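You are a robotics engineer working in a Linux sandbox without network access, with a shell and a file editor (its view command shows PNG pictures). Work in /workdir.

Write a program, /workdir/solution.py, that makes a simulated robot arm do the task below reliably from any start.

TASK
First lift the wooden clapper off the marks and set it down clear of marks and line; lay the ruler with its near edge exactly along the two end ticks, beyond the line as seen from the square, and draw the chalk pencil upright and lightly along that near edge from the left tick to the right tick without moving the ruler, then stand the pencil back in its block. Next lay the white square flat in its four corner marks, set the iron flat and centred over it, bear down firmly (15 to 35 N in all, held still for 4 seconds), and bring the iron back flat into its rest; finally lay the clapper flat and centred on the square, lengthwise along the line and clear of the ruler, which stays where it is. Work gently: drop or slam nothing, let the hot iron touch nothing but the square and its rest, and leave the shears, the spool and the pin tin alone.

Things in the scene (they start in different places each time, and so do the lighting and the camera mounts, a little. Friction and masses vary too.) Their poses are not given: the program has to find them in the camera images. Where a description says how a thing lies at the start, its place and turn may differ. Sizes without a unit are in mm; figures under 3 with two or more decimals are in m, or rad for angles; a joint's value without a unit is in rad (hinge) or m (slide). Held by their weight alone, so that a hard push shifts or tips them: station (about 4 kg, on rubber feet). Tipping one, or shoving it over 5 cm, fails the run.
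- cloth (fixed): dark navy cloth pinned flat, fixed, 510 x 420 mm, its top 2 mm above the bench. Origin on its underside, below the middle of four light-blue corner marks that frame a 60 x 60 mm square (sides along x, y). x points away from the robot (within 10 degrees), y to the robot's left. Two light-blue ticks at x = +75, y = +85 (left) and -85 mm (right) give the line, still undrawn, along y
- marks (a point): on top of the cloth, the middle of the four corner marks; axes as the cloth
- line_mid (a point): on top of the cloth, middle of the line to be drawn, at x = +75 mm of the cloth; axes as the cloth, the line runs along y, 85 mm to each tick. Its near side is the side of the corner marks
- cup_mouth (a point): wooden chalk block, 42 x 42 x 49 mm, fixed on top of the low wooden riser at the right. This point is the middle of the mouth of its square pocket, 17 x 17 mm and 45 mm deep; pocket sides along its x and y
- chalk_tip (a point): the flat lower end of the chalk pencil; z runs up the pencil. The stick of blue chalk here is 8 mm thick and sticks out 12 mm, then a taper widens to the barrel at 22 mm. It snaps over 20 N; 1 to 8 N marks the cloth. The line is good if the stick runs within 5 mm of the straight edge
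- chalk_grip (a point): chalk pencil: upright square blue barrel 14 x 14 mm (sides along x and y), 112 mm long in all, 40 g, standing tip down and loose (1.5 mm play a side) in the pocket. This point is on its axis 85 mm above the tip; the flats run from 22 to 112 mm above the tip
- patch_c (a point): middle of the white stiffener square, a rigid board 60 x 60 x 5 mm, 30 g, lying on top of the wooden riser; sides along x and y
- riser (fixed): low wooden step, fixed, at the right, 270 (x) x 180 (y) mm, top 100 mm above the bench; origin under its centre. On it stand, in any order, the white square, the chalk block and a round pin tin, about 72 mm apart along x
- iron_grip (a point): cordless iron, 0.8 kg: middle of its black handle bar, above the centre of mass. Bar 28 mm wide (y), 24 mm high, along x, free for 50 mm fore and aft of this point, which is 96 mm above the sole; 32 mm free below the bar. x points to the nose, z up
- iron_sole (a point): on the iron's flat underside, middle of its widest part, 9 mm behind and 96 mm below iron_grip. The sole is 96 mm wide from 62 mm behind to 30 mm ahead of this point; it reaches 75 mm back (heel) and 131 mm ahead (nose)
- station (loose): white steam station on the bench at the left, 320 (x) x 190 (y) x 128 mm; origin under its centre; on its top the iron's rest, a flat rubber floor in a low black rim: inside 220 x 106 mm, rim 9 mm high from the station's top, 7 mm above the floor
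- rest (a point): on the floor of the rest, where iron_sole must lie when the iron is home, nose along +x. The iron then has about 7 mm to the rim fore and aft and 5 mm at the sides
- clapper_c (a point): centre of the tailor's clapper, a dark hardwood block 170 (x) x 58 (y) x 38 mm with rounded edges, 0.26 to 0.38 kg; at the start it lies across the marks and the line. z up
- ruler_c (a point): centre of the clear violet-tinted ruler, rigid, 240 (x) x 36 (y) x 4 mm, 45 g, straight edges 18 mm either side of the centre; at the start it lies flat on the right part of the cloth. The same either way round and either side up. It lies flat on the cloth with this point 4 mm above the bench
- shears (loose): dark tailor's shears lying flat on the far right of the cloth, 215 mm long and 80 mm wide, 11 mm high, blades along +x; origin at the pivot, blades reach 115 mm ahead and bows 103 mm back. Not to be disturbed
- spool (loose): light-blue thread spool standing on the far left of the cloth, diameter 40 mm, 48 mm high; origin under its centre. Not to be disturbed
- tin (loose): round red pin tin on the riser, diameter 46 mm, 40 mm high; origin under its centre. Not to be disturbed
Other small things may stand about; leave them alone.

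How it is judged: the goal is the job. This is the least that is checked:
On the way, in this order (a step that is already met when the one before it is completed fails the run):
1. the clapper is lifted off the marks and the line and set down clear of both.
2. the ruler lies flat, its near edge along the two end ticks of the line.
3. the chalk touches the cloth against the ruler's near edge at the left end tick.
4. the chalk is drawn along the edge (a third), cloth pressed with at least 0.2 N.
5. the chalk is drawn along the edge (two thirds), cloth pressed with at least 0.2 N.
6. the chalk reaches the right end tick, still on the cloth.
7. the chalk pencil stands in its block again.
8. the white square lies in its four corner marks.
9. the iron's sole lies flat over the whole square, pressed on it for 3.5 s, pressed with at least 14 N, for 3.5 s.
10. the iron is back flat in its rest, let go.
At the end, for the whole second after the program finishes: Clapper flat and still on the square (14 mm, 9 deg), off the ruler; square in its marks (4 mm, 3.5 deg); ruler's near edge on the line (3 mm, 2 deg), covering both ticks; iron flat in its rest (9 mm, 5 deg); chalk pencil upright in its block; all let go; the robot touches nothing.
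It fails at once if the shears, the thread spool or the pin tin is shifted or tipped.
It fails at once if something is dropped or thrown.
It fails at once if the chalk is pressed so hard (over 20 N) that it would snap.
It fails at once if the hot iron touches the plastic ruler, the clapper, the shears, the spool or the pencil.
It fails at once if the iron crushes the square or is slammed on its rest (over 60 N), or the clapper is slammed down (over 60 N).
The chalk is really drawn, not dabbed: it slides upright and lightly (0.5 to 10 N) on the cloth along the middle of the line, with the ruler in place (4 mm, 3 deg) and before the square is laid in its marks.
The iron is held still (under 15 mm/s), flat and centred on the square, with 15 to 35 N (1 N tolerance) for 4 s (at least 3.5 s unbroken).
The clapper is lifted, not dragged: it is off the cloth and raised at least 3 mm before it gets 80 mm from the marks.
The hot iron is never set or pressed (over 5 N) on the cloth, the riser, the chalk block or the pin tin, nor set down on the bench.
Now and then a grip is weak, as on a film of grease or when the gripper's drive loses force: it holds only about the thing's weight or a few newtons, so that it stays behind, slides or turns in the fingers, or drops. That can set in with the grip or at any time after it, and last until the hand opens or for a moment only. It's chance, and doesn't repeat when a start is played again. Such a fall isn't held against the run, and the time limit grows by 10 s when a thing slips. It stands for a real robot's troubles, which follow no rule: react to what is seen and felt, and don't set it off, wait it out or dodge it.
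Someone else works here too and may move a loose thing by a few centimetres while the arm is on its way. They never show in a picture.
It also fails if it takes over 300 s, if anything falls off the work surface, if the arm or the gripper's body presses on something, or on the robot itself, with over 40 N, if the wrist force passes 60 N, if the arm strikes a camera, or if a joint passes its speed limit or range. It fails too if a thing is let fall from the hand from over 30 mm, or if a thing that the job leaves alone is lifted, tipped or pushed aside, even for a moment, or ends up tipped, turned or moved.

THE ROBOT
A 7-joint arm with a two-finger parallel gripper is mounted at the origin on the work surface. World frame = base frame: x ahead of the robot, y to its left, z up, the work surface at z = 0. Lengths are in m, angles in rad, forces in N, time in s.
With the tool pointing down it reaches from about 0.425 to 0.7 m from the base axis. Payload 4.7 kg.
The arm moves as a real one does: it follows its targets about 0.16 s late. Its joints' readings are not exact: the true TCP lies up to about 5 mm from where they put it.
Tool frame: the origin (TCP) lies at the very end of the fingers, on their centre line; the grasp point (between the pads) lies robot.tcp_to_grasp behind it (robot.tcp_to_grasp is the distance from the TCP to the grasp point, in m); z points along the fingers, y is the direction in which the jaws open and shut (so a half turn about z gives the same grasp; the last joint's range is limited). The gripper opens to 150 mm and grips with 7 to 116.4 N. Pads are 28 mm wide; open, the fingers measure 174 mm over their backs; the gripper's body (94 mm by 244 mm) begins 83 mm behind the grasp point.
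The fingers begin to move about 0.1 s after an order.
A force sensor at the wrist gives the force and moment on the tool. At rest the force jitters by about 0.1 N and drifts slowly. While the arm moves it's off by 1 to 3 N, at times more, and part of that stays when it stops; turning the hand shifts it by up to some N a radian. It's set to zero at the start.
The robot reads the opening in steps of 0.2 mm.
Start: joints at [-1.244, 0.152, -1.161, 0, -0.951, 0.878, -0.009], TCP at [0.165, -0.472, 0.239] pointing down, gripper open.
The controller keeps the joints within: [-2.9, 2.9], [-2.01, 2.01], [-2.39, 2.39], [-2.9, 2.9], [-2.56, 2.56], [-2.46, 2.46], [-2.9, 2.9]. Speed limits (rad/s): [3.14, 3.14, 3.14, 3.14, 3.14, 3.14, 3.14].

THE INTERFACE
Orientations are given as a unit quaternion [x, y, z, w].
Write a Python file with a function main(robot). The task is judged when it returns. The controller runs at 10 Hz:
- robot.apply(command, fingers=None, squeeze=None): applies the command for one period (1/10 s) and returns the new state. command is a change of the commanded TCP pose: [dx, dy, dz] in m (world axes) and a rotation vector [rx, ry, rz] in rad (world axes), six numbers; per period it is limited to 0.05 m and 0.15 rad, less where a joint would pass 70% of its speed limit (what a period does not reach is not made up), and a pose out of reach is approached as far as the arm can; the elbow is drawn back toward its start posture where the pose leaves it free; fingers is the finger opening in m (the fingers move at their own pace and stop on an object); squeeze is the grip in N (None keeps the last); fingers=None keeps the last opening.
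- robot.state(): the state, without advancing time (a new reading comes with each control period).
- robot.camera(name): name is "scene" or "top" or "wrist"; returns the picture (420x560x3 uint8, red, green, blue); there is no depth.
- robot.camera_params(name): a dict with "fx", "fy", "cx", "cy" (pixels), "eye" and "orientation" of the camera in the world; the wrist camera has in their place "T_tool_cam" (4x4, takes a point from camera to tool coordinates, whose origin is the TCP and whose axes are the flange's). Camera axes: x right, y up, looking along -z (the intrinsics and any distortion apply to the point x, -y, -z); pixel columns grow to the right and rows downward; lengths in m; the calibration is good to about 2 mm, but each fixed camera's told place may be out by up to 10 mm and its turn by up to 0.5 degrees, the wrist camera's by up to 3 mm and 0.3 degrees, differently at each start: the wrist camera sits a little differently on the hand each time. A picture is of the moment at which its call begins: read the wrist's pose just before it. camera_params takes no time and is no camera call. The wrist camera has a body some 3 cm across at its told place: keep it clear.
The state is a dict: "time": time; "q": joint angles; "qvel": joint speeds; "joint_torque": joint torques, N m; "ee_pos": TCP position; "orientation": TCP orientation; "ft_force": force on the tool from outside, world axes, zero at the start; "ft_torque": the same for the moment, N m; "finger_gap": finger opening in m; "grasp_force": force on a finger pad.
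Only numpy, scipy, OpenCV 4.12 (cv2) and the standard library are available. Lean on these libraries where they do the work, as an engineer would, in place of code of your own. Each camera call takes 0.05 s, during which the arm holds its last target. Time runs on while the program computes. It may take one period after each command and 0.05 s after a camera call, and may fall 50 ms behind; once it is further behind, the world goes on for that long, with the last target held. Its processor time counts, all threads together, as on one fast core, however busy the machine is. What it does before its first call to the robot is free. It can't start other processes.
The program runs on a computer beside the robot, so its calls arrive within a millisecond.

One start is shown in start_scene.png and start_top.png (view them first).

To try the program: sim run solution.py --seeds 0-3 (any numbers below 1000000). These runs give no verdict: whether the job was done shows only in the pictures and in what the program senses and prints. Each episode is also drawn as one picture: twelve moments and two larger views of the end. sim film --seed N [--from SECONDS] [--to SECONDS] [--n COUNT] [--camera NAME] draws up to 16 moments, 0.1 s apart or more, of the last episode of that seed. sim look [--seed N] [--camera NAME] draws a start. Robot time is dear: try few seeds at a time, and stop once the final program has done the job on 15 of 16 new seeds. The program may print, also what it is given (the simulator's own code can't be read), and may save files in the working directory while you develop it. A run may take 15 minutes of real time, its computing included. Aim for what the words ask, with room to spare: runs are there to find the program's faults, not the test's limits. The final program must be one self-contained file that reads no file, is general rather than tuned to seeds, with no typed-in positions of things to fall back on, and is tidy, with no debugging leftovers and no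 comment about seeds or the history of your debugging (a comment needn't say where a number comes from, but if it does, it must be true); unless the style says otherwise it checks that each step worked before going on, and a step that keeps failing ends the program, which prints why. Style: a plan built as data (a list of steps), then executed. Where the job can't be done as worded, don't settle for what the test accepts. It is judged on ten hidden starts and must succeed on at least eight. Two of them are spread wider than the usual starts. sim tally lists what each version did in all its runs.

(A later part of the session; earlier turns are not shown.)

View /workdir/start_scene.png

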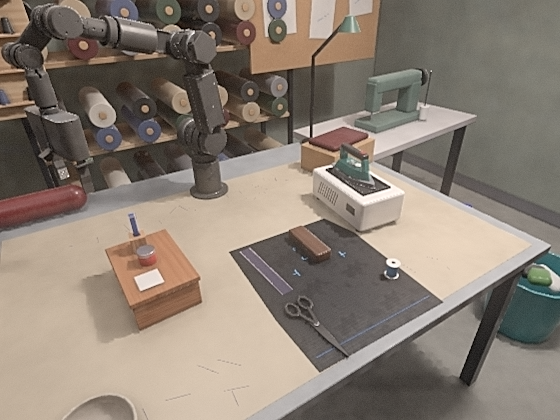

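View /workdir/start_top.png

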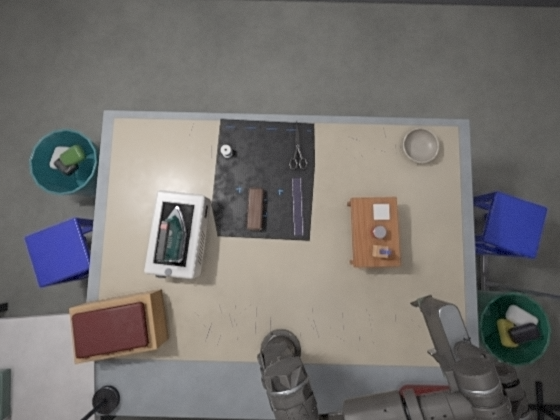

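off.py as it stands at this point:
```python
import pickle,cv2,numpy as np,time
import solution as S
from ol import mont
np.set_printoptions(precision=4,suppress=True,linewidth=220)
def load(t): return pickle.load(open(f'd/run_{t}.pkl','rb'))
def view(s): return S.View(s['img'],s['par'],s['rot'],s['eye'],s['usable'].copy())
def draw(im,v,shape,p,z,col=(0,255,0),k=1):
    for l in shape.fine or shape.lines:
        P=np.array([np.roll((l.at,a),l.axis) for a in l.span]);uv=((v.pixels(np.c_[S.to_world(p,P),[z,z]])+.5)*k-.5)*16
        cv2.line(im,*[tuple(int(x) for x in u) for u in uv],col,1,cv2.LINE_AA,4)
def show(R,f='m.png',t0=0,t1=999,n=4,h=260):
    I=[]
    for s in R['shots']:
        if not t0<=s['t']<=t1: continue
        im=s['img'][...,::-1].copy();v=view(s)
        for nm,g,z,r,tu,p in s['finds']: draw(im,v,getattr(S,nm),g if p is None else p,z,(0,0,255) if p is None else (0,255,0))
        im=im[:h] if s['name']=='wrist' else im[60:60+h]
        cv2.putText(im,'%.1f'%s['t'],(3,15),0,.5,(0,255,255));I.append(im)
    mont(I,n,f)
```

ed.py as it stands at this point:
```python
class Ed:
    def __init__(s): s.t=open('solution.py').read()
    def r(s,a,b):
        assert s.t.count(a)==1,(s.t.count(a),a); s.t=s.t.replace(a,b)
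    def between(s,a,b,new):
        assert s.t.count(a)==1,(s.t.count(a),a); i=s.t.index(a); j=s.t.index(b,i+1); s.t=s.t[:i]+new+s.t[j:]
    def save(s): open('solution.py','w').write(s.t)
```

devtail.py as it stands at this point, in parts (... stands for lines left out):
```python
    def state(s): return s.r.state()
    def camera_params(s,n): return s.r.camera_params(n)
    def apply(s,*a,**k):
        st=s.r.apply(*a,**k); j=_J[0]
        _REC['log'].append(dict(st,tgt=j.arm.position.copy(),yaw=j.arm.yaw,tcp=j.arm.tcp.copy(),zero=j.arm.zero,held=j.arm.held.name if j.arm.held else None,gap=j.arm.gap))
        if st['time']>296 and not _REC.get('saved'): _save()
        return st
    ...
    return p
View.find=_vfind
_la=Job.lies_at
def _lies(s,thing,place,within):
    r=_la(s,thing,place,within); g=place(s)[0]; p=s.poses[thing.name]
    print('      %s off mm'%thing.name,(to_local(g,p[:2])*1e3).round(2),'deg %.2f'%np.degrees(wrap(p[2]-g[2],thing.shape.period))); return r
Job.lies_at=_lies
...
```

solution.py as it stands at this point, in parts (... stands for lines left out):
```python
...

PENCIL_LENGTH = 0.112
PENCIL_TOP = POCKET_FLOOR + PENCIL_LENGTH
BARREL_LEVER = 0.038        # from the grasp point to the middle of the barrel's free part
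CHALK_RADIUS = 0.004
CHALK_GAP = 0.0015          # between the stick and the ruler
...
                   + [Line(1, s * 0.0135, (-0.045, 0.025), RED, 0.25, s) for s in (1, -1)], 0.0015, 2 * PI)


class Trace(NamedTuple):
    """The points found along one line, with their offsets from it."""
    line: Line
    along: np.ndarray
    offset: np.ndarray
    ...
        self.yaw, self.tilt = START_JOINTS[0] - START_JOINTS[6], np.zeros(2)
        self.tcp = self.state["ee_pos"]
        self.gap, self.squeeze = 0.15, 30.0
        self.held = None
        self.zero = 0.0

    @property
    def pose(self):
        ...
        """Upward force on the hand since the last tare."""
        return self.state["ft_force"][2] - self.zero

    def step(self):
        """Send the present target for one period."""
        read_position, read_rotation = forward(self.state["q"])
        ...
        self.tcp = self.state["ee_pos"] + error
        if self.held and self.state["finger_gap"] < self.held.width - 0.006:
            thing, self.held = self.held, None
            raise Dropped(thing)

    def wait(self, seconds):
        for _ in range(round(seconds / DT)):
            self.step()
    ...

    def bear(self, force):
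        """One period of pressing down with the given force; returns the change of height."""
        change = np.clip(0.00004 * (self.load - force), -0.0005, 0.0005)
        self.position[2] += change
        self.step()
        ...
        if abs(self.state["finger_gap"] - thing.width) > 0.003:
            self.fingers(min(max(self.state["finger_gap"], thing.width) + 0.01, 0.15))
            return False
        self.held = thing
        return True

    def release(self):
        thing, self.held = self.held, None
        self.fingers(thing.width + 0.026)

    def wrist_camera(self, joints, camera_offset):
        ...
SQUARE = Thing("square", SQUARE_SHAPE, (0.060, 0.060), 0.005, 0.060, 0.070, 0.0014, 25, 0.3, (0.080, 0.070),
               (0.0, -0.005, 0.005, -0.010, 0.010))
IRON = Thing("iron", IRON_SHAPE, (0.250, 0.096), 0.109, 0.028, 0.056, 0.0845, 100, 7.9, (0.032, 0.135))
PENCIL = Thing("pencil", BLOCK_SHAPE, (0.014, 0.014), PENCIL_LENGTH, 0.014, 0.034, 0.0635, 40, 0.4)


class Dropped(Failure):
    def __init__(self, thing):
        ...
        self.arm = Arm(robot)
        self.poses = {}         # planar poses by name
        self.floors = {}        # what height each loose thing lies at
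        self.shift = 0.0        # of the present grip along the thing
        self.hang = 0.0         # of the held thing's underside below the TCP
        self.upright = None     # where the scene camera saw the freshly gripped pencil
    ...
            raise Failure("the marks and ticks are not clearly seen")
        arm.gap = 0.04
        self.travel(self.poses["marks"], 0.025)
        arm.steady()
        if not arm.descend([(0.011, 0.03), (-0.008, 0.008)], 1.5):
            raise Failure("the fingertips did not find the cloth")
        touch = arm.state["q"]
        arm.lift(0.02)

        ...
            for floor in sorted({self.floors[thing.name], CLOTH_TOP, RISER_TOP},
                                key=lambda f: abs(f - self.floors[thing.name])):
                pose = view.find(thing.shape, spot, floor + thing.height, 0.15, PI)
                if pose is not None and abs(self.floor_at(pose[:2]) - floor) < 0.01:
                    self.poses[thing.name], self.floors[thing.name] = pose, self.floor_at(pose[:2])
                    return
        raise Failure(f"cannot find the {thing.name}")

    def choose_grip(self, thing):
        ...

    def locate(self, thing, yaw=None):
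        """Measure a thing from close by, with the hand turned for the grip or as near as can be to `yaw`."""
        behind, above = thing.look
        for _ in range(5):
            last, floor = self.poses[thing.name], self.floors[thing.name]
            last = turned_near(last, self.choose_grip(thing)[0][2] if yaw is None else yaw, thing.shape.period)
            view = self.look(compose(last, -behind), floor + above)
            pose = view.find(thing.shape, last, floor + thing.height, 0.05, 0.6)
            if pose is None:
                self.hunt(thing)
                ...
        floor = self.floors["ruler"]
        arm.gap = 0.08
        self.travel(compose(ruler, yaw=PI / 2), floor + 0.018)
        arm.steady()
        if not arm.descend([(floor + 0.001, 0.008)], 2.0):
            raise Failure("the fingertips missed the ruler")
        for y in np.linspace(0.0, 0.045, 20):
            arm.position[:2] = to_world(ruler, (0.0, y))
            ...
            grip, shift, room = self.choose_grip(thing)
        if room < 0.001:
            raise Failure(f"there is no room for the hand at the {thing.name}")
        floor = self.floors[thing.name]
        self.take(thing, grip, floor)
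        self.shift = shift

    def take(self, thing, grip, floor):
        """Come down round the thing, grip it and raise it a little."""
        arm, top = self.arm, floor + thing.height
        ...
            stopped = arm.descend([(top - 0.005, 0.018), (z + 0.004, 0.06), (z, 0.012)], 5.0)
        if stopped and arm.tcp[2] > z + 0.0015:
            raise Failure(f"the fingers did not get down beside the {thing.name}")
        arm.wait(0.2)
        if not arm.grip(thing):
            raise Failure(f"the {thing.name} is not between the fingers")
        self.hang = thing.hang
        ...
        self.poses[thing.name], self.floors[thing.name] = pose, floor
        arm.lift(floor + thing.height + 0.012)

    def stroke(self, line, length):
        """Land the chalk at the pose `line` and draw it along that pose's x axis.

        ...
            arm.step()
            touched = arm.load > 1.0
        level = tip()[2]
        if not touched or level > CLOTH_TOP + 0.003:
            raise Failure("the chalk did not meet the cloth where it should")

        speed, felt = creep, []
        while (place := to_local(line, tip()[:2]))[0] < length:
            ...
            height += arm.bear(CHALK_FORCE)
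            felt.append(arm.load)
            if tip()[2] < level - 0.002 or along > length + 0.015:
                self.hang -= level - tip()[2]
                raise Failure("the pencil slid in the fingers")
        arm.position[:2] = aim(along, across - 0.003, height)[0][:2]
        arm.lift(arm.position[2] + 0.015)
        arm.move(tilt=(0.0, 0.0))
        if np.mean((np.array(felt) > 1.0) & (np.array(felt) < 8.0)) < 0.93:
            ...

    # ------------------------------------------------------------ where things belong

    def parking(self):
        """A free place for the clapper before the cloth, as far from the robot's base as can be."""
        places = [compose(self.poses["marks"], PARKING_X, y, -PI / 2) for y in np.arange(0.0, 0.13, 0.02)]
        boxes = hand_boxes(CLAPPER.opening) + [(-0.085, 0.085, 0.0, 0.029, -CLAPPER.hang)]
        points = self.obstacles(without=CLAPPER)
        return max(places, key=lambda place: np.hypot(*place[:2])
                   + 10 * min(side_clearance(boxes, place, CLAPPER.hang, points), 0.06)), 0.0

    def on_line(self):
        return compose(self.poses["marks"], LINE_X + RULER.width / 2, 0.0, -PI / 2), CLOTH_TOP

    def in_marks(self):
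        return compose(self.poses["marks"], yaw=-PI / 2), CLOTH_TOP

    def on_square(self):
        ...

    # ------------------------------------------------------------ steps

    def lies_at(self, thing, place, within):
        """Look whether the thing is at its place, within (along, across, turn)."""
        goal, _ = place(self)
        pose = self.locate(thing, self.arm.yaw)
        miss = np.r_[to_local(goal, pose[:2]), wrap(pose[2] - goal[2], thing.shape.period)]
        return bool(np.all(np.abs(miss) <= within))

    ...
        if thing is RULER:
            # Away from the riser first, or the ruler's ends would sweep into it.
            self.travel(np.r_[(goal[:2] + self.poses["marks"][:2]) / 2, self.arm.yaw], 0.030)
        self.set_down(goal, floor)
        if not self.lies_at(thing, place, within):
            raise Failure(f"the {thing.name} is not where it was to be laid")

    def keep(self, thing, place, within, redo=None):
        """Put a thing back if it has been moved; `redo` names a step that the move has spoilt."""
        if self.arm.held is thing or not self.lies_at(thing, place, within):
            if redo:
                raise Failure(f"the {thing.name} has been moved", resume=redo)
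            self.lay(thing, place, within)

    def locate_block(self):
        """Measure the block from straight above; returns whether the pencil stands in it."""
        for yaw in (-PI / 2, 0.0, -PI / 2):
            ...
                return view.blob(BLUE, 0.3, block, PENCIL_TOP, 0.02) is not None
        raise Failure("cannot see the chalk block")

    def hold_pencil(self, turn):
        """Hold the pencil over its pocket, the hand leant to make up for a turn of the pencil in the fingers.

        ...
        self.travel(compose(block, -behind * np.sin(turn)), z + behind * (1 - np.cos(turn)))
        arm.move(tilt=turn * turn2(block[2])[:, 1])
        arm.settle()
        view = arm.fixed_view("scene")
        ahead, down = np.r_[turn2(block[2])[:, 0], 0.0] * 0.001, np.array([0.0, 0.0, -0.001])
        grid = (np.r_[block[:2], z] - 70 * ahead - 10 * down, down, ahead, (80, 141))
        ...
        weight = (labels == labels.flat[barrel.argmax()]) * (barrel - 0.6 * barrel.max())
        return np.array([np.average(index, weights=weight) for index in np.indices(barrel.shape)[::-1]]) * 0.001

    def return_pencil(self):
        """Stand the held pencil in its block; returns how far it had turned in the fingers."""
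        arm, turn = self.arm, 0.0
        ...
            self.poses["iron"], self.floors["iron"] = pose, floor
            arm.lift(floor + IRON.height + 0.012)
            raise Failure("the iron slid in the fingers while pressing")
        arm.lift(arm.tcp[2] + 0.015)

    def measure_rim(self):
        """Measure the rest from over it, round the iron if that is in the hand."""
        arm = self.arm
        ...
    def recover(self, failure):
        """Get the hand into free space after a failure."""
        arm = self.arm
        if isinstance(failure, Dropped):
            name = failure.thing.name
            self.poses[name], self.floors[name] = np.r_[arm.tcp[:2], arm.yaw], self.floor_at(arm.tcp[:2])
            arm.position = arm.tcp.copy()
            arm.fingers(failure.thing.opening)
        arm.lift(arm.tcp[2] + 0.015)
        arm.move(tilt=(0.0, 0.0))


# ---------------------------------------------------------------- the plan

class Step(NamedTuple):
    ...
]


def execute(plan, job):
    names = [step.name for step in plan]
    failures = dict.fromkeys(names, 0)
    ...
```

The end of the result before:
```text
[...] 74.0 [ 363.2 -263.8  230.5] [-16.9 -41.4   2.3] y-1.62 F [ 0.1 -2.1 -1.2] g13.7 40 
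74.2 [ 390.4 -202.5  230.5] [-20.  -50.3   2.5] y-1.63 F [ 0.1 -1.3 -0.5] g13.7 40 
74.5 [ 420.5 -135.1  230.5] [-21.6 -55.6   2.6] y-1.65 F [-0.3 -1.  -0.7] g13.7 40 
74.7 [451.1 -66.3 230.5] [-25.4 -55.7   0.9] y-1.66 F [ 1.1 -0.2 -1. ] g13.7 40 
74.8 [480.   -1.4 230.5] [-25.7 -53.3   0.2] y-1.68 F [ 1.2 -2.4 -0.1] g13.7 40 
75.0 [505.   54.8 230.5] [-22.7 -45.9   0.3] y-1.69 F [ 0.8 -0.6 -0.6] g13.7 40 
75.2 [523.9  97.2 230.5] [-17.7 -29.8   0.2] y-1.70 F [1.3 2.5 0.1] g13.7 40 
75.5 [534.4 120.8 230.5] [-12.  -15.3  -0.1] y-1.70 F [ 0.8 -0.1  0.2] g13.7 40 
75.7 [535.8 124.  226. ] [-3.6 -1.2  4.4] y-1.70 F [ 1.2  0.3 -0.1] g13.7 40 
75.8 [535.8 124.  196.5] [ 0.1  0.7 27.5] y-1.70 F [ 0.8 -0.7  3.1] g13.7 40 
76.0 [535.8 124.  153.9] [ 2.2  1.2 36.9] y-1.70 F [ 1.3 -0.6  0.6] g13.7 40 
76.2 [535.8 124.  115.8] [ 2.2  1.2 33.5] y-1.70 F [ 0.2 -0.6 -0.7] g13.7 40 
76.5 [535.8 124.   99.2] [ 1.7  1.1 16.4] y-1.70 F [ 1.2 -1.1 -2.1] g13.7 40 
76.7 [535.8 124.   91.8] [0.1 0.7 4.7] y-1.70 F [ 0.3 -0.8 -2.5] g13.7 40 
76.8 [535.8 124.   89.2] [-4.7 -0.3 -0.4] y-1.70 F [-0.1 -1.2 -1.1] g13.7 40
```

```bash
cd /workdir; cat > wk.py <<'E'
from off import *
import sys,itertools
for t in sys.argv[1:]:
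    R=load(t);L=R['log'];sq={x.name:x.squeeze for x in (S.CLAPPER,S.RULER,S.SQUARE,S.IRON,S.PENCIL)}
    o=[]
    for k,g in itertools.groupby(L,lambda l:(l['held'],bool(l['held'] and l['grasp_force']<.6*sq[l['held']]))):
        g=list(g)
        if k[1]: o.append('%s %.1f-%.1f f=%.1f'%(k[0],g[0]['time'],g[-1]['time'],np.median([l['grasp_force'] for l in g])))
    print(t,o)
E
python3 wk.py 45409 69660 37331 50031 66780 63118 42164 40526 68262 54313 68114; python3 -c "
from off import *
for t in (40526,68262):
  R=load(t);L=R['log'];i=[k for k,l in enumerate(L) if l['held']=='square'][0];print(R['poses'])
  for l in L[i-22:i+12:1]: print('%.1f'%l['time'],l['tcp']*1e3,'%.2f'%l['yaw'],(l['ft_force']-[0,0,l['zero']]).round(1),l['ft_torque'].round(2),l['finger_gap'])
  show(R,'m%d.png'%t,L[i]['time']-12,L[i]['time'],n=3,h=330)
cv2.imwrite('m.png',np.vstack([cv2.imread('m%d.png'%t) for t in (40526,68262)]))
"
```

View /workdir/m.png

```text
45409 ['clapper 11.7-12.2 f=14.1']
69660 []
37331 []
50031 []
66780 []
63118 []
42164 ['pencil 66.6-67.8 f=4.1', 'clapper 161.3-162.0 f=9.0']
40526 []
68262 ['square 111.5-115.2 f=14.7']
54313 []
68114 ['ruler 44.9-45.4 f=0.9', 'pencil 70.5-70.9 f=0.9']
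{'marks': array([ 0.5465,  0.0735, -0.0426]), 'riser': array([ 0.5634, -0.2783,  0.0358]), 'rim': array([0.4601, 0.3852, 0.1448]), 'iron': array([0.4412, 0.3814, 0.1471]), 'square': array([ 0.5461,  0.0738, -0.0406]), 'block': array([ 0.4963, -0.2762, -1.4968]), 'tin': array([ 0.5659, -0.2666,  0.0592]), 'clapper': array([ 0.5464,  0.0734, -1.6192]), 'ruler': array([ 0.6391,  0.0696, -1.6142])}
104.0 [ 647.0488 -271.0868  117.3923] -0.83 [ 1.  -0.3  0.5] [-0.03 -0.06  0.01] 0.06997199999999999
104.1 [ 647.4005 -271.2973  116.3237] -0.83 [ 1.  -0.5  0.1] [-0.03 -0.06  0.  ] 0.06997199999999999
104.2 [ 647.5192 -271.3389  115.1867] -0.83 [ 1.1 -0.3  0.3] [-0.02 -0.06  0.  ] 0.06997199999999999
104.3 [ 647.6326 -271.3454  114.0481] -0.83 [ 0.7 -0.6  0.2] [-0.03 -0.05  0.  ] 0.06997199999999999
104.4 [ 647.676  -271.426   112.9076] -0.83 [ 0.9 -0.4  0.2] [-0.01 -0.05  0.01] 0.06997199999999999
104.5 [ 647.7368 -271.4141  111.7749] -0.83 [ 1.  -0.2  0.1] [-0.03 -0.07  0.01] 0.06997199999999999
104.6 [ 647.7736 -271.4248  110.65  ] -0.83 [ 1.  -0.4  0.2] [-0.03 -0.05  0.01] 0.06997199999999999
104.7 [ 647.7912 -271.4641  109.5393] -0.83 [ 1.1 -0.3  0.2] [-0.02 -0.06  0.  ] 0.06997199999999999
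104.8 [ 647.8303 -271.4345  108.4314] -0.83 [ 0.9 -0.4  0. ] [-0.02 -0.07  0.01] 0.06997199999999999
104.9 [ 647.847  -271.4716  107.338 ] -0.83 [ 1.2 -0.1  0. ] [-0.02 -0.06  0.01] 0.06997199999999999
105.0 [ 647.8693 -271.4889  106.253 ] -0.83 [ 1.1 -0.2  0. ] [-0.02 -0.06 -0.  ] 0.06997199999999999
105.1 [ 647.9066 -271.4755  105.1771] -0.83 [ 0.8 -0.3  0.3] [-0.02 -0.06 -0.  ] 0.06997199999999999
105.2 [ 647.9087 -271.5087  104.1236] -0.83 [ 1.  -0.4 -0. ] [-0.03 -0.04 -0.01] 0.06997199999999999
105.3 [ 647.9104 -271.4896  103.3032] -0.83 [ 0.9 -0.4  0. ] [-0.02 -0.06 -0.  ] 0.06997199999999999
105.4 [ 647.9429 -271.492   102.9712] -0.83 [ 1.  -0.7  0.1] [-0.04 -0.06  0.01] 0.06997199999999999
105.5 [ 647.9943 -271.5433  102.8912] -0.83 [ 1.1 -0.5  0.1] [-0.04 -0.06  0.  ] 0.066504
105.6 [ 648.05   -271.5417  102.8849] -0.83 [ 1.  -0.5  0.2] [-0.02 -0.05  0.  ] 0.062628
105.7 [ 648.0776 -271.5686  102.8776] -0.83 [ 1.  -0.4  0.2] [-0.01 -0.07  0.  ] 0.058956
105.8 [ 648.0967 -271.5708  102.8789] -0.83 [ 1.  -0.4  0.1] [-0.01 -0.05 -0.  ] 0.058752
105.9 [ 648.109  -271.5657  102.8838] -0.83 [ 1.  -0.4  0.3] [-0.01 -0.03 -0.01] 0.058752
106.0 [ 648.1205 -271.5746  102.8834] -0.83 [ 0.9 -0.5  2.1] [-0.01 -0.03 -0.01] 0.058752
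106.1 [ 648.1296 -271.5904  102.858 ] -0.83 [ 0.9 -0.5  3.5] [-0.   -0.03  0.  ] 0.058752
106.2 [ 648.1303 -271.5853  102.8312] -0.83 [ 0.9 -0.4  3.7] [-0.01 -0.03  0.01] 0.058752
106.3 [ 648.1276 -271.5826  102.8273] -0.83 [ 0.9 -0.4  3.7] [-0.01 -0.04  0.  ] 0.058752
106.4 [ 648.1284 -271.5854  102.8226] -0.83 [ 0.8 -0.3  3.6] [-0.   -0.03  0.01] 0.058752
106.5 [ 648.1293 -271.5843  102.8276] -0.83 [ 1.2 -0.5  3.6] [-0.05 -0.12 -0.01] 0.058752
106.6 [ 648.1273 -271.5879  102.8289] -0.83 [ 1.2 -0.5  3.5] [-0.03 -0.12  0.  ] 0.058752
106.7 [ 648.1206 -271.5851  102.8289] -0.83 [ 0.8  0.  -0.6] [-0.01 -0.03  0.01] 0.058752
106.8 [ 647.3232 -271.2403  102.9969] -0.83 [ 0.8 -0.  -0.4] [-0.03 -0.03  0.  ] 0.058752
106.9 [ 646.9171 -271.0678  105.5418] -0.83 [ 1.1 -0.3 -0.3] [-0.05 -0.08  0.01] 0.058752
107.0 [ 647.8567 -271.4643  108.608 ] -0.83 [ 0.9 -0.1 -0.5] [-0.02 -0.05  0.01] 0.058752
107.1 [ 647.6322 -271.3731  111.338 ] -0.83 [ 0.9 -0.3 -0.6] [-0.03 -0.05  0.  ] 0.058752
107.2 [ 647.7372 -271.42    114.3824] -0.83 [ 1.5 -0.5 -1.3] [-0.02 -0.06  0.01] 0.058752
107.3 [ 647.4769 -271.2959  118.3932] -0.83 [ 1.1 -0.7 -1.4] [-0.02 -0.05  0.  ] 0.058752
{'marks': array([ 0.5794, -0.0595, -0.0382]), 'riser': array([ 0.4204, -0.475 ,  0.0181]), 'rim': array([0.4001, 0.3402, 0.0438]), 'iron': array([0.3809, 0.3393, 0.0477]), 'square': array([ 0.5791, -0.0587, -0.0377]), 'block': array([ 0.497 , -0.4699, -1.5535]), 'tin': array([ 0.3493, -0.4812,  0.0383]), 'clapper': array([ 0.5795, -0.0598,  1.5292]), 'ruler': array([ 0.6718, -0.0616,  1.5328])}
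105.1 [ 423.7576 -479.6324  117.0309] -3.07 [ 2.  -1.8 -0. ] [0.01 0.01 0.08] 0.06997199999999999
105.2 [ 424.2129 -480.1639  116.6695] -3.07 [ 1.8 -1.9 -0.1] [0.02 0.02 0.07] 0.06997199999999999
105.3 [ 424.7064 -480.7184  116.3149] -3.07 [ 2.1 -1.7 -0. ] [0.01 0.02 0.07] 0.06997199999999999
105.4 [ 425.2062 -481.2994  115.9618] -3.07 [ 1.9 -1.9  0.1] [0.01 0.01 0.06] 0.06997199999999999
105.5 [ 425.3509 -481.4667  114.9545] -3.07 [ 2.2 -1.8  0.1] [0.02 0.02 0.08] 0.06997199999999999
105.6 [ 424.818  -480.857   112.7452] -3.07 [ 2.1 -1.9  0.3] [0.01 0.   0.07] 0.06997199999999999
105.7 [ 424.5158 -480.4947  111.041 ] -3.07 [ 2.  -1.9  0.1] [0.01 0.02 0.07] 0.06997199999999999
105.8 [ 424.158  -480.0879  109.4472] -3.07 [ 2.  -1.9  0.2] [0.01 0.02 0.08] 0.06997199999999999
105.9 [ 424.0936 -480.0188  108.1163] -3.07 [ 1.9 -1.7  0.3] [0.01 0.02 0.07] 0.06997199999999999
106.0 [ 424.0505 -479.9664  106.8314] -3.07 [ 2.2 -2.   0.1] [0.01 0.02 0.09] 0.06997199999999999
106.1 [ 424.0294 -479.9404  105.5835] -3.07 [ 1.9 -1.8  0.2] [0.01 0.01 0.1 ] 0.06997199999999999
106.2 [ 424.0161 -479.9307  104.3609] -3.07 [ 2.1 -1.8 -0.1] [0.   0.01 0.07] 0.06997199999999999
106.3 [ 423.9984 -479.9142  103.1598] -3.07 [ 1.9 -1.7  0. ] [0.03 0.03 0.08] 0.06997199999999999
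106.4 [ 424.0144 -479.9234  102.2202] -3.07 [ 2.1 -2.1 -0.2] [0.   0.   0.08] 0.06997199999999999
106.5 [ 424.0685 -479.9957  101.8454] -3.07 [ 1.9 -2.   0. ] [0.01 0.   0.08] 0.06997199999999999
106.6 [ 423.9351 -479.8355  101.7105] -3.07 [ 1.9 -1.9  0.2] [0.01 0.01 0.07] 0.066504
106.7 [ 423.9261 -479.8195  101.6343] -3.07 [ 1.9 -1.9  0.1] [0.01 0.01 0.08] 0.062628
106.8 [ 423.8749 -479.7648  101.528 ] -3.07 [ 1.9 -1.8  0.5] [0.01 0.01 0.08] 0.059364
106.9 [ 423.8565 -479.7613  101.4852] -3.07 [ 1.9 -1.9  1. ] [-0.01  0.02  0.07] 0.059364
107.0 [ 423.8551 -479.764   101.4799] -3.07 [ 1.9 -2.1  1.4] [-0.03  0.    0.07] 0.059364
107.1 [ 423.8566 -479.7617  101.4774] -3.07 [ 2.1 -2.   1.8] [-0.02 -0.01  0.07] 0.059364
107.2 [ 423.8526 -479.754   101.4598] -3.07 [ 2.  -2.   2.5] [-0.02 -0.    0.07] 0.059364
107.3 [ 423.8544 -479.7638  101.4599] -3.07 [ 2.  -2.1  2.9] [-0.03 -0.01  0.06] 0.059364
107.4 [ 423.8511 -479.7554  101.4542] -3.07 [ 2.  -2.1  3.3] [-0.01 -0.    0.07] 0.059364
107.5 [ 423.8531 -479.7571  101.4451] -3.07 [ 2.  -2.2  3.8] [-0.   -0.02  0.08] 0.059364
107.6 [ 423.8493 -479.7579  101.4381] -3.07 [ 2.  -2.1  4.2] [ 0.01 -0.02  0.07] 0.059364
107.7 [ 423.8518 -479.7545  101.4317] -3.07 [ 2.1 -2.   1.2] [-0.01 -0.    0.07] 0.059364
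107.8 [ 423.8561 -479.7579  101.475 ] -3.07 [ 2.  -1.9 -1.3] [0.04 0.05 0.08] 0.059364
107.9 [ 423.3888 -479.2074  102.3002] -3.07 [ 2.5 -2.2 -0.4] [-0.    0.01  0.08] 0.059364
108.0 [ 423.5366 -479.3731  105.2198] -3.07 [ 2.  -2.  -0.4] [0.03 0.   0.08] 0.059364
108.1 [ 423.6177 -479.4764  107.4936] -3.07 [ 1.7 -2.  -0.3] [ 0.03 -0.    0.07] 0.059364
108.2 [ 423.6614 -479.5271  109.8976] -3.07 [ 2.2 -1.7 -0.4] [ 0.04 -0.01  0.07] 0.059364
108.3 [ 423.6354 -479.4908  112.4164] -3.07 [ 2.  -1.5 -1.3] [0.01 0.01 0.07] 0.059364
108.4 [ 423.3172 -479.1201  116.8464] -3.07 [ 2.1 -2.2 -1.3] [0.01 0.02 0.07] 0.059364
```

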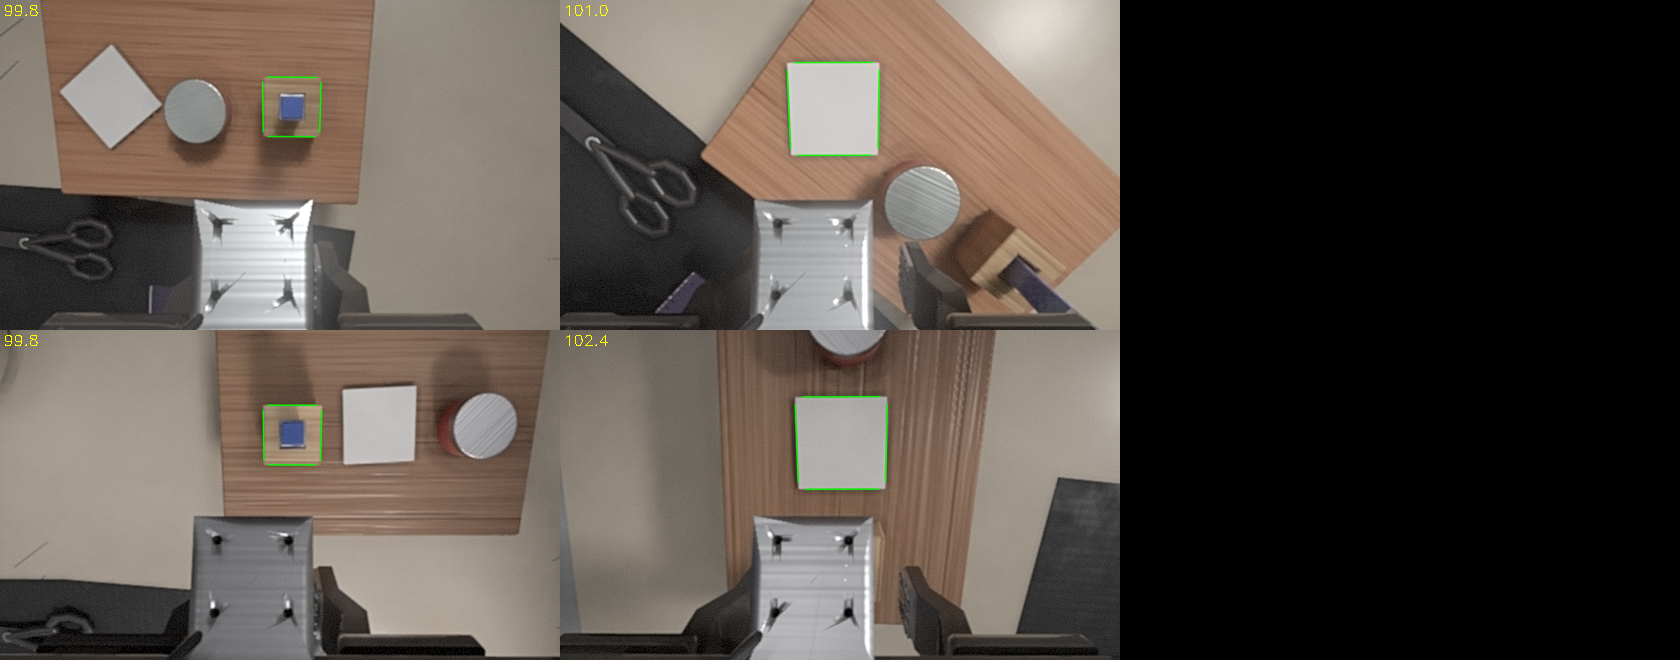

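```bash
cd /workdir; cp solution.py v1.py; python3 - <<'E'
from ed import Ed
e=Ed()
# --- arm: note weak grips
e.r("        self.held = None\n        self.zero","        self.held = None\n        self.weakened = False   # whether the present grip has lost force at any time\n        self.zero")
e.r('''            raise Dropped(thing)
''','''            raise Dropped(thing)
        self.weakened = self.weakened or (self.held is not None and self.grip_is_weak)
''')
e.r('''    def step(self):''','''    @property
    def grip_is_weak(self):
        return self.state["grasp_force"] < 0.5 * self.squeeze

    def step(self):''')
e.r("        self.held = thing\n        return True","        self.held, self.weakened = thing, False\n        return True")
e.r('''        self.fingers(thing.width + 0.026)''','''        self.fingers(thing.width + spare)''')
e.r("def release(self):","def release(self, spare=0.026):")
e.r('''        change = np.clip(0.00004''','''        change = np.clip(0.00004''')
# --- lying pencil
e.r('''

class Trace(''','''# A pencil on its side, seen from its grip point with x toward the blunt end.
FALLEN_SHAPE = Shape(rectangle(0.090, 0.014, BLUE, 0.25, x=-0.008)
                     + [Line(1, s * 0.0045, (-0.073, -0.063), BLUE, 0.1, s) for s in (1, -1)], 0.0015, 2 * PI, slack=0.003)


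class Trace(''')
e.r('''0.0635, 40, 0.4)
''','''0.0635, 40, 0.4)
FALLEN_PENCIL = Thing("fallen pencil", FALLEN_SHAPE, (0.150, 0.014), 0.014, 0.014, 0.030, 0.002, 40, 0.4, (0.100, 0.150))
''')
e.r("        self.shift = 0.0        # of","        self.lost = set()       # names of things that fell and have not been found again\n        self.shift = 0.0        # of")
e.r('''self.floor_at(pose[:2])
                    return''','''self.floor_at(pose[:2])
                    self.lost.discard(thing.name)
                    return''')
e.r('''        behind, above = thing.look
''','''        behind, above = thing.look
        if self.arm.held:
            above += self.hang
        if thing.name in self.lost:
            self.hunt(thing)
''')
# --- take / lower
e.r('''        floor = self.floors[thing.name]
        self.take(thing, grip, floor)
        self.shift = shift
''','''        self.shift = shift
        self.take(thing, grip, self.floors[thing.name])
''')
e.between("        arm.wait(0.2)\n        if not arm.grip","    def stroke(",'''        if not stopped:
            arm.settle(0.0006, 0.8)
        if not arm.grip(thing):
            raise Failure(f"the {thing.name} is not between the fingers")
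        self.hang = thing.hang
        arm.lift(z + 0.012)
        arm.wait(0.3)
        if arm.weakened or (thing.weight > 2 and arm.load > -0.5 * thing.weight):
            self.touch_down(floor)
            arm.release(thing.opening - thing.width)
            raise Failure(f"the grip on the {thing.name} is weak")

    def touch_down(self, floor):
        """Lower the held thing until it rests on the floor; False if it had slid or turned in the fingers."""
        arm, thing = self.arm, self.arm.held
        z = floor + self.hang
        arm.steady()
        if not arm.descend([(z + 0.006, 0.014), (z - 0.010, 0.007)], 2.0):
            if arm.grip_is_weak or arm.weakened:
                return False
            raise Failure(f"the {thing.name} did not touch down")
        if arm.tcp[2] < z + 0.0015:
            return True
        # It touched early, perhaps with one end: a light grip lets it settle flat as the hand goes on.
        arm.squeeze = 7.0
        arm.wait(0.3)
        arm.descend([(z, 0.007)], thing.weight + 4.0)
        return False

    def lower(self, pose, floor):
        self.travel(compose(pose, self.shift), floor + self.hang + (0.020 if self.arm.held.thin else 0.028))
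        return self.touch_down(floor)

    def let_go(self, pose, floor):
        thing = self.arm.held
        self.arm.release()
        self.poses[thing.name], self.floors[thing.name] = pose, floor
        self.arm.lift(floor + thing.height + 0.012)

''')
e.r("        self.set_down(goal, floor)\n","        self.lower(goal, floor)\n        self.let_go(goal, floor)\n")
e.r('''        arm.steady()
        touched = arm.descend([(position[2] - 0.024''','''        arm.steady()
        if arm.grip_is_weak:
            raise Failure("the grip on the pencil is weak")
        touched = arm.descend([(position[2] - 0.024''')
e.r('''        if not touched or level > CLOTH_TOP + 0.003:
''','''        if not touched or level > CLOTH_TOP + 0.003:
            self.hang += level - CLOTH_TOP
''')
e.r('''                self.hang -= level - tip()[2]
''','''                self.hang += tip()[2] - CLOTH_TOP
''')
e.r('''        arm.position[:2] = aim(along, across - 0.003, height)[0][:2]
''','''        arm.position[:2] = aim(along, across - 0.002, height)[0][:2]
        self.hang += tip()[2] - CLOTH_TOP
''')
e.between("    def keep(","    def locate_block",'''    def keep(self, thing, place, within):
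        """Lay a thing again if it is no longer at its place."""
        if self.arm.held is thing or not self.lies_at(thing, place, within):
            self.lay(thing, place, within)

    def confirm(self, thing, place, within, redo):
        """Go back to the step `redo` if a thing is no longer at its place."""
        if not self.lies_at(thing, place, within):
            raise Failure(f"the {thing.name} has been moved", resume=redo)

''')
e.between("    def hold_pencil","        view = arm.fixed_view(\"scene\")",'''    def hold_pencil(self, turn, behind):
        """Hold the pencil upright over its pocket; returns the TCP's height with the tip at the mouth.

        The pencil is turned by `turn` in the fingers, about a point `behind` the TCP.
        """
        arm, block = self.arm, self.poses["block"]
        mouth = BLOCK_TOP + max(self.hang, PENCIL.hang) + arm.robot.tcp_to_grasp - behind * np.cos(turn)
        pose = compose(block, -behind * np.sin(turn))
        if not arm.tilt.any():
            self.travel(pose, mouth + PENCIL_HOVER)
        arm.move(pose, mouth + PENCIL_HOVER, turn * turn2(block[2])[:, 1])
        arm.settle()
        return mouth

    def see_pencil(self):
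        """Where the scene camera sees the barrel's free part over the block (along the hand's u axis, and down)."""
        arm, block = self.arm, self.poses["block"]
        z = BLOCK_TOP + PENCIL.hang + PENCIL_HOVER
''')
e.between("    def return_pencil","    def measure_rim",'''    def insert_pencil(self, mouth):
        """Lower the pencil into its pocket, feeling about if the tip meets the block, and let go."""
        arm = self.arm
        over, bottom = arm.pose, mouth - (BLOCK_TOP - POCKET_FLOOR)
        for aside in ((0, 0), (0.005, 0), (-0.005, 0), (0, 0.005), (0, -0.005)):
            arm.move(compose(over, *aside))
            arm.steady()
            stopped = arm.descend([(mouth + 0.008, 0.010), (mouth - 0.006, 0.007)], 2.5)
            if not stopped:
                arm.descend([(bottom + 0.007, 0.013), (bottom - 0.012, 0.006)], 4.0)
            if arm.tcp[2] < bottom + 0.02:
                arm.release()
                arm.lift(PENCIL_TOP + 0.035)
                arm.move(tilt=(0.0, 0.0))
                return
            arm.lift(max(mouth, arm.tcp[2]) + 0.012)
        raise Failure("the pencil did not go into its pocket")

    def return_pencil(self):
        """Stand the held pencil in its block; returns how far it had turned in the fingers."""
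        turn = 0.0
        for _ in range(5):
            mouth = self.hold_pencil(turn, self.arm.robot.tcp_to_grasp)
            seen = self.see_pencil()
            if seen is None or self.upright is None or abs(seen[0] - self.upright[0]) < 0.0015:
                break
            ahead, down = seen - self.upright
            turn = np.clip(turn + np.arctan2(ahead, BARREL_LEVER + down), -0.8, 0.8)
        self.insert_pencil(mouth)
        return turn

    def have_pencil_in_block(self):
        """See that the pencil stands in its block.  One that has fallen is put in with the hand held level."""
        arm = self.arm
        if arm.held is not FALLEN_PENCIL:
            if self.locate_block():
                return
            if FALLEN_PENCIL.name not in self.poses:
                raise Failure("the pencil is not in its block")
            self.pick(FALLEN_PENCIL)
        self.insert_pencil(self.hold_pencil(-PI / 2, FALLEN_PENCIL.height / 2 - FALLEN_PENCIL.hang))
        if not self.locate_block():
            raise Failure("the pencil is not in its block")

    def draw_line(self, ruler_within):
        arm = self.arm
        if arm.held is PENCIL:
            self.return_pencil()
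        self.have_pencil_in_block()
        arm.gap = PENCIL.opening
        self.take(PENCIL, self.poses["block"], POCKET_FLOOR)
        arm.move(z=BLOCK_TOP + self.hang + PENCIL_HOVER, speed=0.06)
        arm.settle()
        self.upright = self.see_pencil()
        if not self.lies_at(RULER, Job.on_line, ruler_within):
            self.return_pencil()
            raise Failure("the ruler has been moved", resume="lay the ruler")
        ruler = turned_near(self.poses["ruler"], -PI / 2, PI)
        middle = to_local(ruler, to_world(self.poses["marks"], (LINE_X, 0.0)))[0]
        self.stroke(compose(ruler, middle - TICK_Y, -(RULER.width / 2 + CHALK_GAP + CHALK_RADIUS)), 2 * TICK_Y)

    def stand_pencil(self):
        turn = self.return_pencil() if self.arm.held is PENCIL else 0.0
        self.have_pencil_in_block()
        if abs(turn) > 0.08:
            raise Failure("the pencil had turned in the fingers while drawing", resume="draw the line")

    def press(self):
        arm = self.arm
        if arm.held is not IRON:
            if self.floors["iron"] == REST_FLOOR and "iron" not in self.lost:
                self.poses["iron"] = compose(self.measure_rim(), IRON_HOME_X)
            self.pick(IRON)
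        square, floor = self.on_square()
        pose = compose(turned_near(self.poses["square"], square[2], PI / 2), -IRON_SOLE_X)
        steady = 0.0
        if self.lower(pose, floor):
            z, deadline = arm.tcp[2], arm.time + PRESS_TIME + 5
            while steady < PRESS_TIME and arm.time < deadline and arm.tcp[2] > z - 0.003:
                arm.bear(PRESS_FORCE)
                steady = steady + DT if abs(arm.load - PRESS_FORCE) < 6 else 0.0
        if steady < PRESS_TIME or arm.grip_is_weak:
            arm.position[2] = arm.tcp[2]
            self.let_go(pose, floor)
        else:
            self.hang = arm.tcp[2] - floor
            self.raise_held(floor, IRON.weight)
        if steady < PRESS_TIME:
            raise Failure("the iron slid in the fingers")

''')
e.r("            self.raise_held(floor, IRON.weight)\n","            arm.lift(arm.tcp[2] + 0.015)\n")
e.r("BARREL_LEVER =","PENCIL_HOVER = 0.020        # of its tip over the block\nBARREL_LEVER =")
e.between("        if isinstance(failure, Dropped):","# ---------------------------------------------------------------- the plan",'''        if isinstance(failure, Dropped):
            name = (FALLEN_PENCIL if failure.thing is PENCIL else failure.thing).name
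            self.poses[name], self.floors[name] = np.r_[arm.tcp[:2], arm.yaw], self.floor_at(arm.tcp[:2])
            self.lost.add(name)
            arm.fingers(failure.thing.opening)
        arm.lift(arm.tcp[2] + (0.015 if arm.held else 0.035))
        arm.move(tilt=(0.0, 0.0))


''')
e.between("    def parking(self)","    def on_line",'''    def parking(self):
        """A free place for the clapper before the cloth, not close to the base and off the iron's way."""
        marks, points = self.poses["marks"], self.obstacles(without=CLAPPER)
        boxes = hand_boxes(CLAPPER.opening) + [(-0.085, 0.085, 0.0, 0.029, -CLAPPER.hang)]

        def merit(y):
            place = compose(marks, PARKING_X, y, -PI / 2)
            room = side_clearance(boxes, place, CLAPPER.hang, points)
            return 10 * min(room, 0.045) + 3 * min(np.hypot(*place[:2]), 0.30) - 0.3 * abs(y)

        return compose(marks, PARKING_X, max(np.arange(-0.24, 0.25, 0.02), key=merit), -PI / 2), 0.0

''')
e.r('''        goal, _ = place(self)
        pose = self.locate(thing, self.arm.yaw)
''','''        pose = self.locate(thing, self.arm.yaw)
''')
e.r('''    def lies_at(self, thing, place, within):
        """Look whether the thing is at its place''','''    def lies_at(self, thing, goal, within):
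        """Look whether the thing is at the goal pose''')
e.r('''        if not self.lies_at(thing, place, within):
            raise Failure(f"the {thing.name} is not where''','''        if not self.lies_at(thing, goal, within):
            raise Failure(f"the {thing.name} is not where''')
e.t=e.t.replace("self.lies_at(thing, place, within)","self.lies_at(thing, place(self)[0], within)").replace("self.lies_at(RULER, Job.on_line, ruler_within)","self.lies_at(RULER, self.on_line()[0], ruler_within)")
e.between("PLAN = [","def execute",'''# How far a thing may lie from its place: along it, across it, and turned.
RULER_LAID, RULER_KEPT = (0.015, 0.0012, 0.010), (0.025, 0.0018, 0.016)
SQUARE_LAID, SQUARE_KEPT = (0.0018, 0.0018, 0.03), (0.0025, 0.0025, 0.045)

PLAN = [
    Step("survey the bench", Job.survey),
    Step("survey the riser", Job.survey_riser, tries=2),
    Step("survey the cloth", Job.survey_cloth, tries=2),
    Step("lift the clapper aside", Job.lay, (CLAPPER, Job.parking, (0.04, 0.03, 0.35))),
    Step("measure the marks", Job.measure_marks, tries=3),
    Step("lay the ruler", Job.lay, (RULER, Job.on_line, RULER_LAID)),
    Step("draw the line", Job.draw_line, (RULER_KEPT,)),
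    Step("stand the pencil", Job.stand_pencil),
    Step("lay the square", Job.lay, (SQUARE, Job.in_marks, SQUARE_LAID)),
    Step("keep the ruler off the iron", Job.keep, (RULER, Job.on_line, RULER_KEPT)),
    Step("press the square", Job.press),
    Step("rest the iron", Job.rest_iron, ((0.007, 0.005, 0.07),)),
    Step("check the square", Job.confirm, (SQUARE, Job.in_marks, SQUARE_KEPT, "lay the square")),
    Step("lay the clapper", Job.lay, (CLAPPER, Job.on_square, (0.006, 0.005, 0.07))),
    Step("check the ruler", Job.keep, (RULER, Job.on_line, RULER_KEPT)),
    Step("withdraw", Job.withdraw),
]


''')
e.save()
s=open('devtail.py').read()
s=s.replace("def _lies(s,thing,place,within):\n    r=_la(s,thing,place,within); g=place(s)[0];","def _lies(s,thing,g,within):\n    r=_la(s,thing,g,within);")
i=s.index('_hp=');j=s.index('def _save')
s=s[:i]+'''_hp=Job.see_pencil
def _hold(s):
    r=_hp(s); print('      pencil tilt',s.arm.tilt.round(2),None if r is None else (r*1e3).round(1)); return r
Job.see_pencil=_hold
_td=Job.touch_down
def _tdn(s,f):
    r=_td(s,f)
    if not r: print('      early touch',s.arm.held.name,'%.1f'%((s.arm.tcp[2]-f-s.hang)*1e3))
    return r
Job.touch_down=_tdn
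_INJ=[None]
'''+s[j:]
s=s.replace("        st=s.r.apply(*a,**k); j=_J[0]\n","        j=_J[0]\n        if _INJ[0]: a=_INJ[0](j,*a)\n        st=s.r.apply(*a,**k)\n")
open('devtail.py','w').write(s)
E
cat > inj1.py <<'E'
# fault injection: let go of things at low height, once each
_done={}
def _inj(j,cmd,gap,sq):
    a=j.arm;h=a.held.name if a.held else None
    if _done.get('open',0)>0:
        _done['open']-=1; return cmd,_done['gap'],sq
    trig=False
    if h=='pencil' and a.tcp[2]<0.085 and a.tilt.any(): trig=True
    if h=='square' and a.tcp[2]<0.02: trig=True
    if h=='iron' and a.tcp[2]<0.11: trig=True
    if trig and h not in _done:
        _done[h]=1;_done['open']=2;_done['gap']=a.held.width+0.012; print('      INJECT drop',h,a.time); return cmd,_done['gap'],sq
    return cmd,gap,sq
_INJ[0]=_inj
E
cat > runi.sh <<'E'
cat solution.py devtail.py $2 > devi.py; sim run devi.py --seeds $1
E
python3 - <<'E'
from off import *
for t in (45409,69660,37331,50031,66780,63118,42164,40526,68262,54313,68114):
    R=load(t);o=[]
    for nm in ('CLAPPER','RULER','SQUARE','IRON','RIM'):
        P=[(s['t'],f[5]) for s in R['shots'] for f in s['finds'] if f[0]==nm+'_SHAPE' and f[5] is not None and s['name']=='wrist']
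        o+=['%s %.0f-%.0f %.0f'%(nm,a[0],b[0],d*1e3) for a,b in zip(P,P[1:]) if 0.007<(d:=np.linalg.norm(a[1][:2]-b[1][:2]))<.08]
    print(t,o,'min r %.3f'%min(np.hypot(*l['tcp'][:2]) for l in R['log']),np.min([l['q'] for l in R['log']],0).round(2))
E
sh runi.sh 20 inj1.py
```

```text
45409 ['RULER 5-41 7', 'RULER 41-51 43'] min r 0.404 [-1.24 -0.06 -1.85 -0.01 -0.99  0.43 -1.93]
69660 [] min r 0.389 [-1.24 -0.11 -1.89 -0.01 -0.96  0.43 -1.73]
37331 ['RULER 5-40 7'] min r 0.281 [-1.24 -0.43 -2.15 -0.01 -1.06  0.38 -1.86]
50031 [] min r 0.449 [-1.24  0.06 -1.73 -0.01 -0.96  0.47 -1.56]
66780 [] min r 0.323 [-1.24 -0.29 -2.06 -0.01 -1.08  0.4  -1.79]
63118 [] min r 0.265 [-1.24 -0.48 -2.19 -0.01 -1.09  0.38 -2.13]
42164 [] min r 0.366 [-1.24 -0.17 -1.95 -0.01 -1.03  0.41 -1.68]
40526 [] min r 0.375 [-1.24 -0.14 -1.93 -0.01 -0.98  0.42 -1.63]
68262 [] min r 0.396 [-1.24 -0.09 -1.88 -0.01 -1.01  0.43 -1.83]
54313 [] min r 0.302 [-1.24 -0.36 -2.11 -0.01 -1.11  0.39 -1.75]
68114 [] min r 0.357 [-1.24 -0.2  -1.98 -0.01 -1.08  0.41 -1.61]
seed 20: ran (266.35 s, 1.65 s of it while the program computed)
  peaks (forces smoothed over 0.04 s; joint_speed as a share of its limit): {'wrist_N': 21.05, 'joint_speed': 0.49}
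  printed:
      0.0 s  survey the bench: done
      2.7 s  survey the riser: done
      5.1 s  survey the cloth: done
          clapper off mm [ 0.54 -0.46] deg 0.04
     20.8 s  lift the clapper aside: done
     38.8 s  measure the marks: done
          ruler off mm [-0.56 -0.47] deg 0.04
     54.5 s  lay the ruler: done
          pencil tilt [0. 0.] [74.4 38.9]
          ruler off mm [-0.61 -0.44] deg 0.03
          INJECT drop pencil 71.2417
     71.9 s  draw the line: the chalk did not meet the cloth where it should
          pencil tilt [0. 0.] [75.1 34.6]
          pencil tilt [0. 0.] [74.2 38.8]
          ruler off mm [-0.56 -0.44] deg 0.02
          stroke along 0.2..171.5 across -0.46..0.97 z 1.9..2.1 lean 0.9 F 2.9 3.5 3.9
    117.5 s  draw the line: done
          pencil tilt [0. 0.] [75.5 38.5]
    132.4 s  stand the pencil: done
          INJECT drop square 147.6917
    148.3 s  lay the square: the square slipped out of the fingers
          square off mm [-0.06  0.02] deg -0.16
    166.0 s  lay the square: done
          ruler off mm [-0.61 -0.49] deg 0.05
    168.3 s  keep the ruler off the iron: done
          INJECT drop iron 184.4667
          early touch iron 15.5
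    187.3 s  press the square: the iron slid in the fingers
          early touch iron 5.3
    201.6 s  press the square: the iron slid in the fingers
          early touch iron 11.6
    214.2 s  press the square: the grip on the iron is weak
    233.6 s  press the square: done
          iron off mm [-0.26  0.27] deg 0.33
    243.3 s  rest the iron: done
          square off mm [ 0.06 -0.08] deg -0.27
    246.5 s  check the square: done
          clapper off mm [-0.5  -0.21] deg 0.17
    262.9 s  lay the clapper: done
          ruler off mm [-1.76 -0.46] deg -0.01
    263.9 s  check the ruler: done
    264.8 s  withdraw: done
    The job is done.
    tag 65028
seed 20 drawn, picture: /workdir/pics/film_17_20.png
1 run
```

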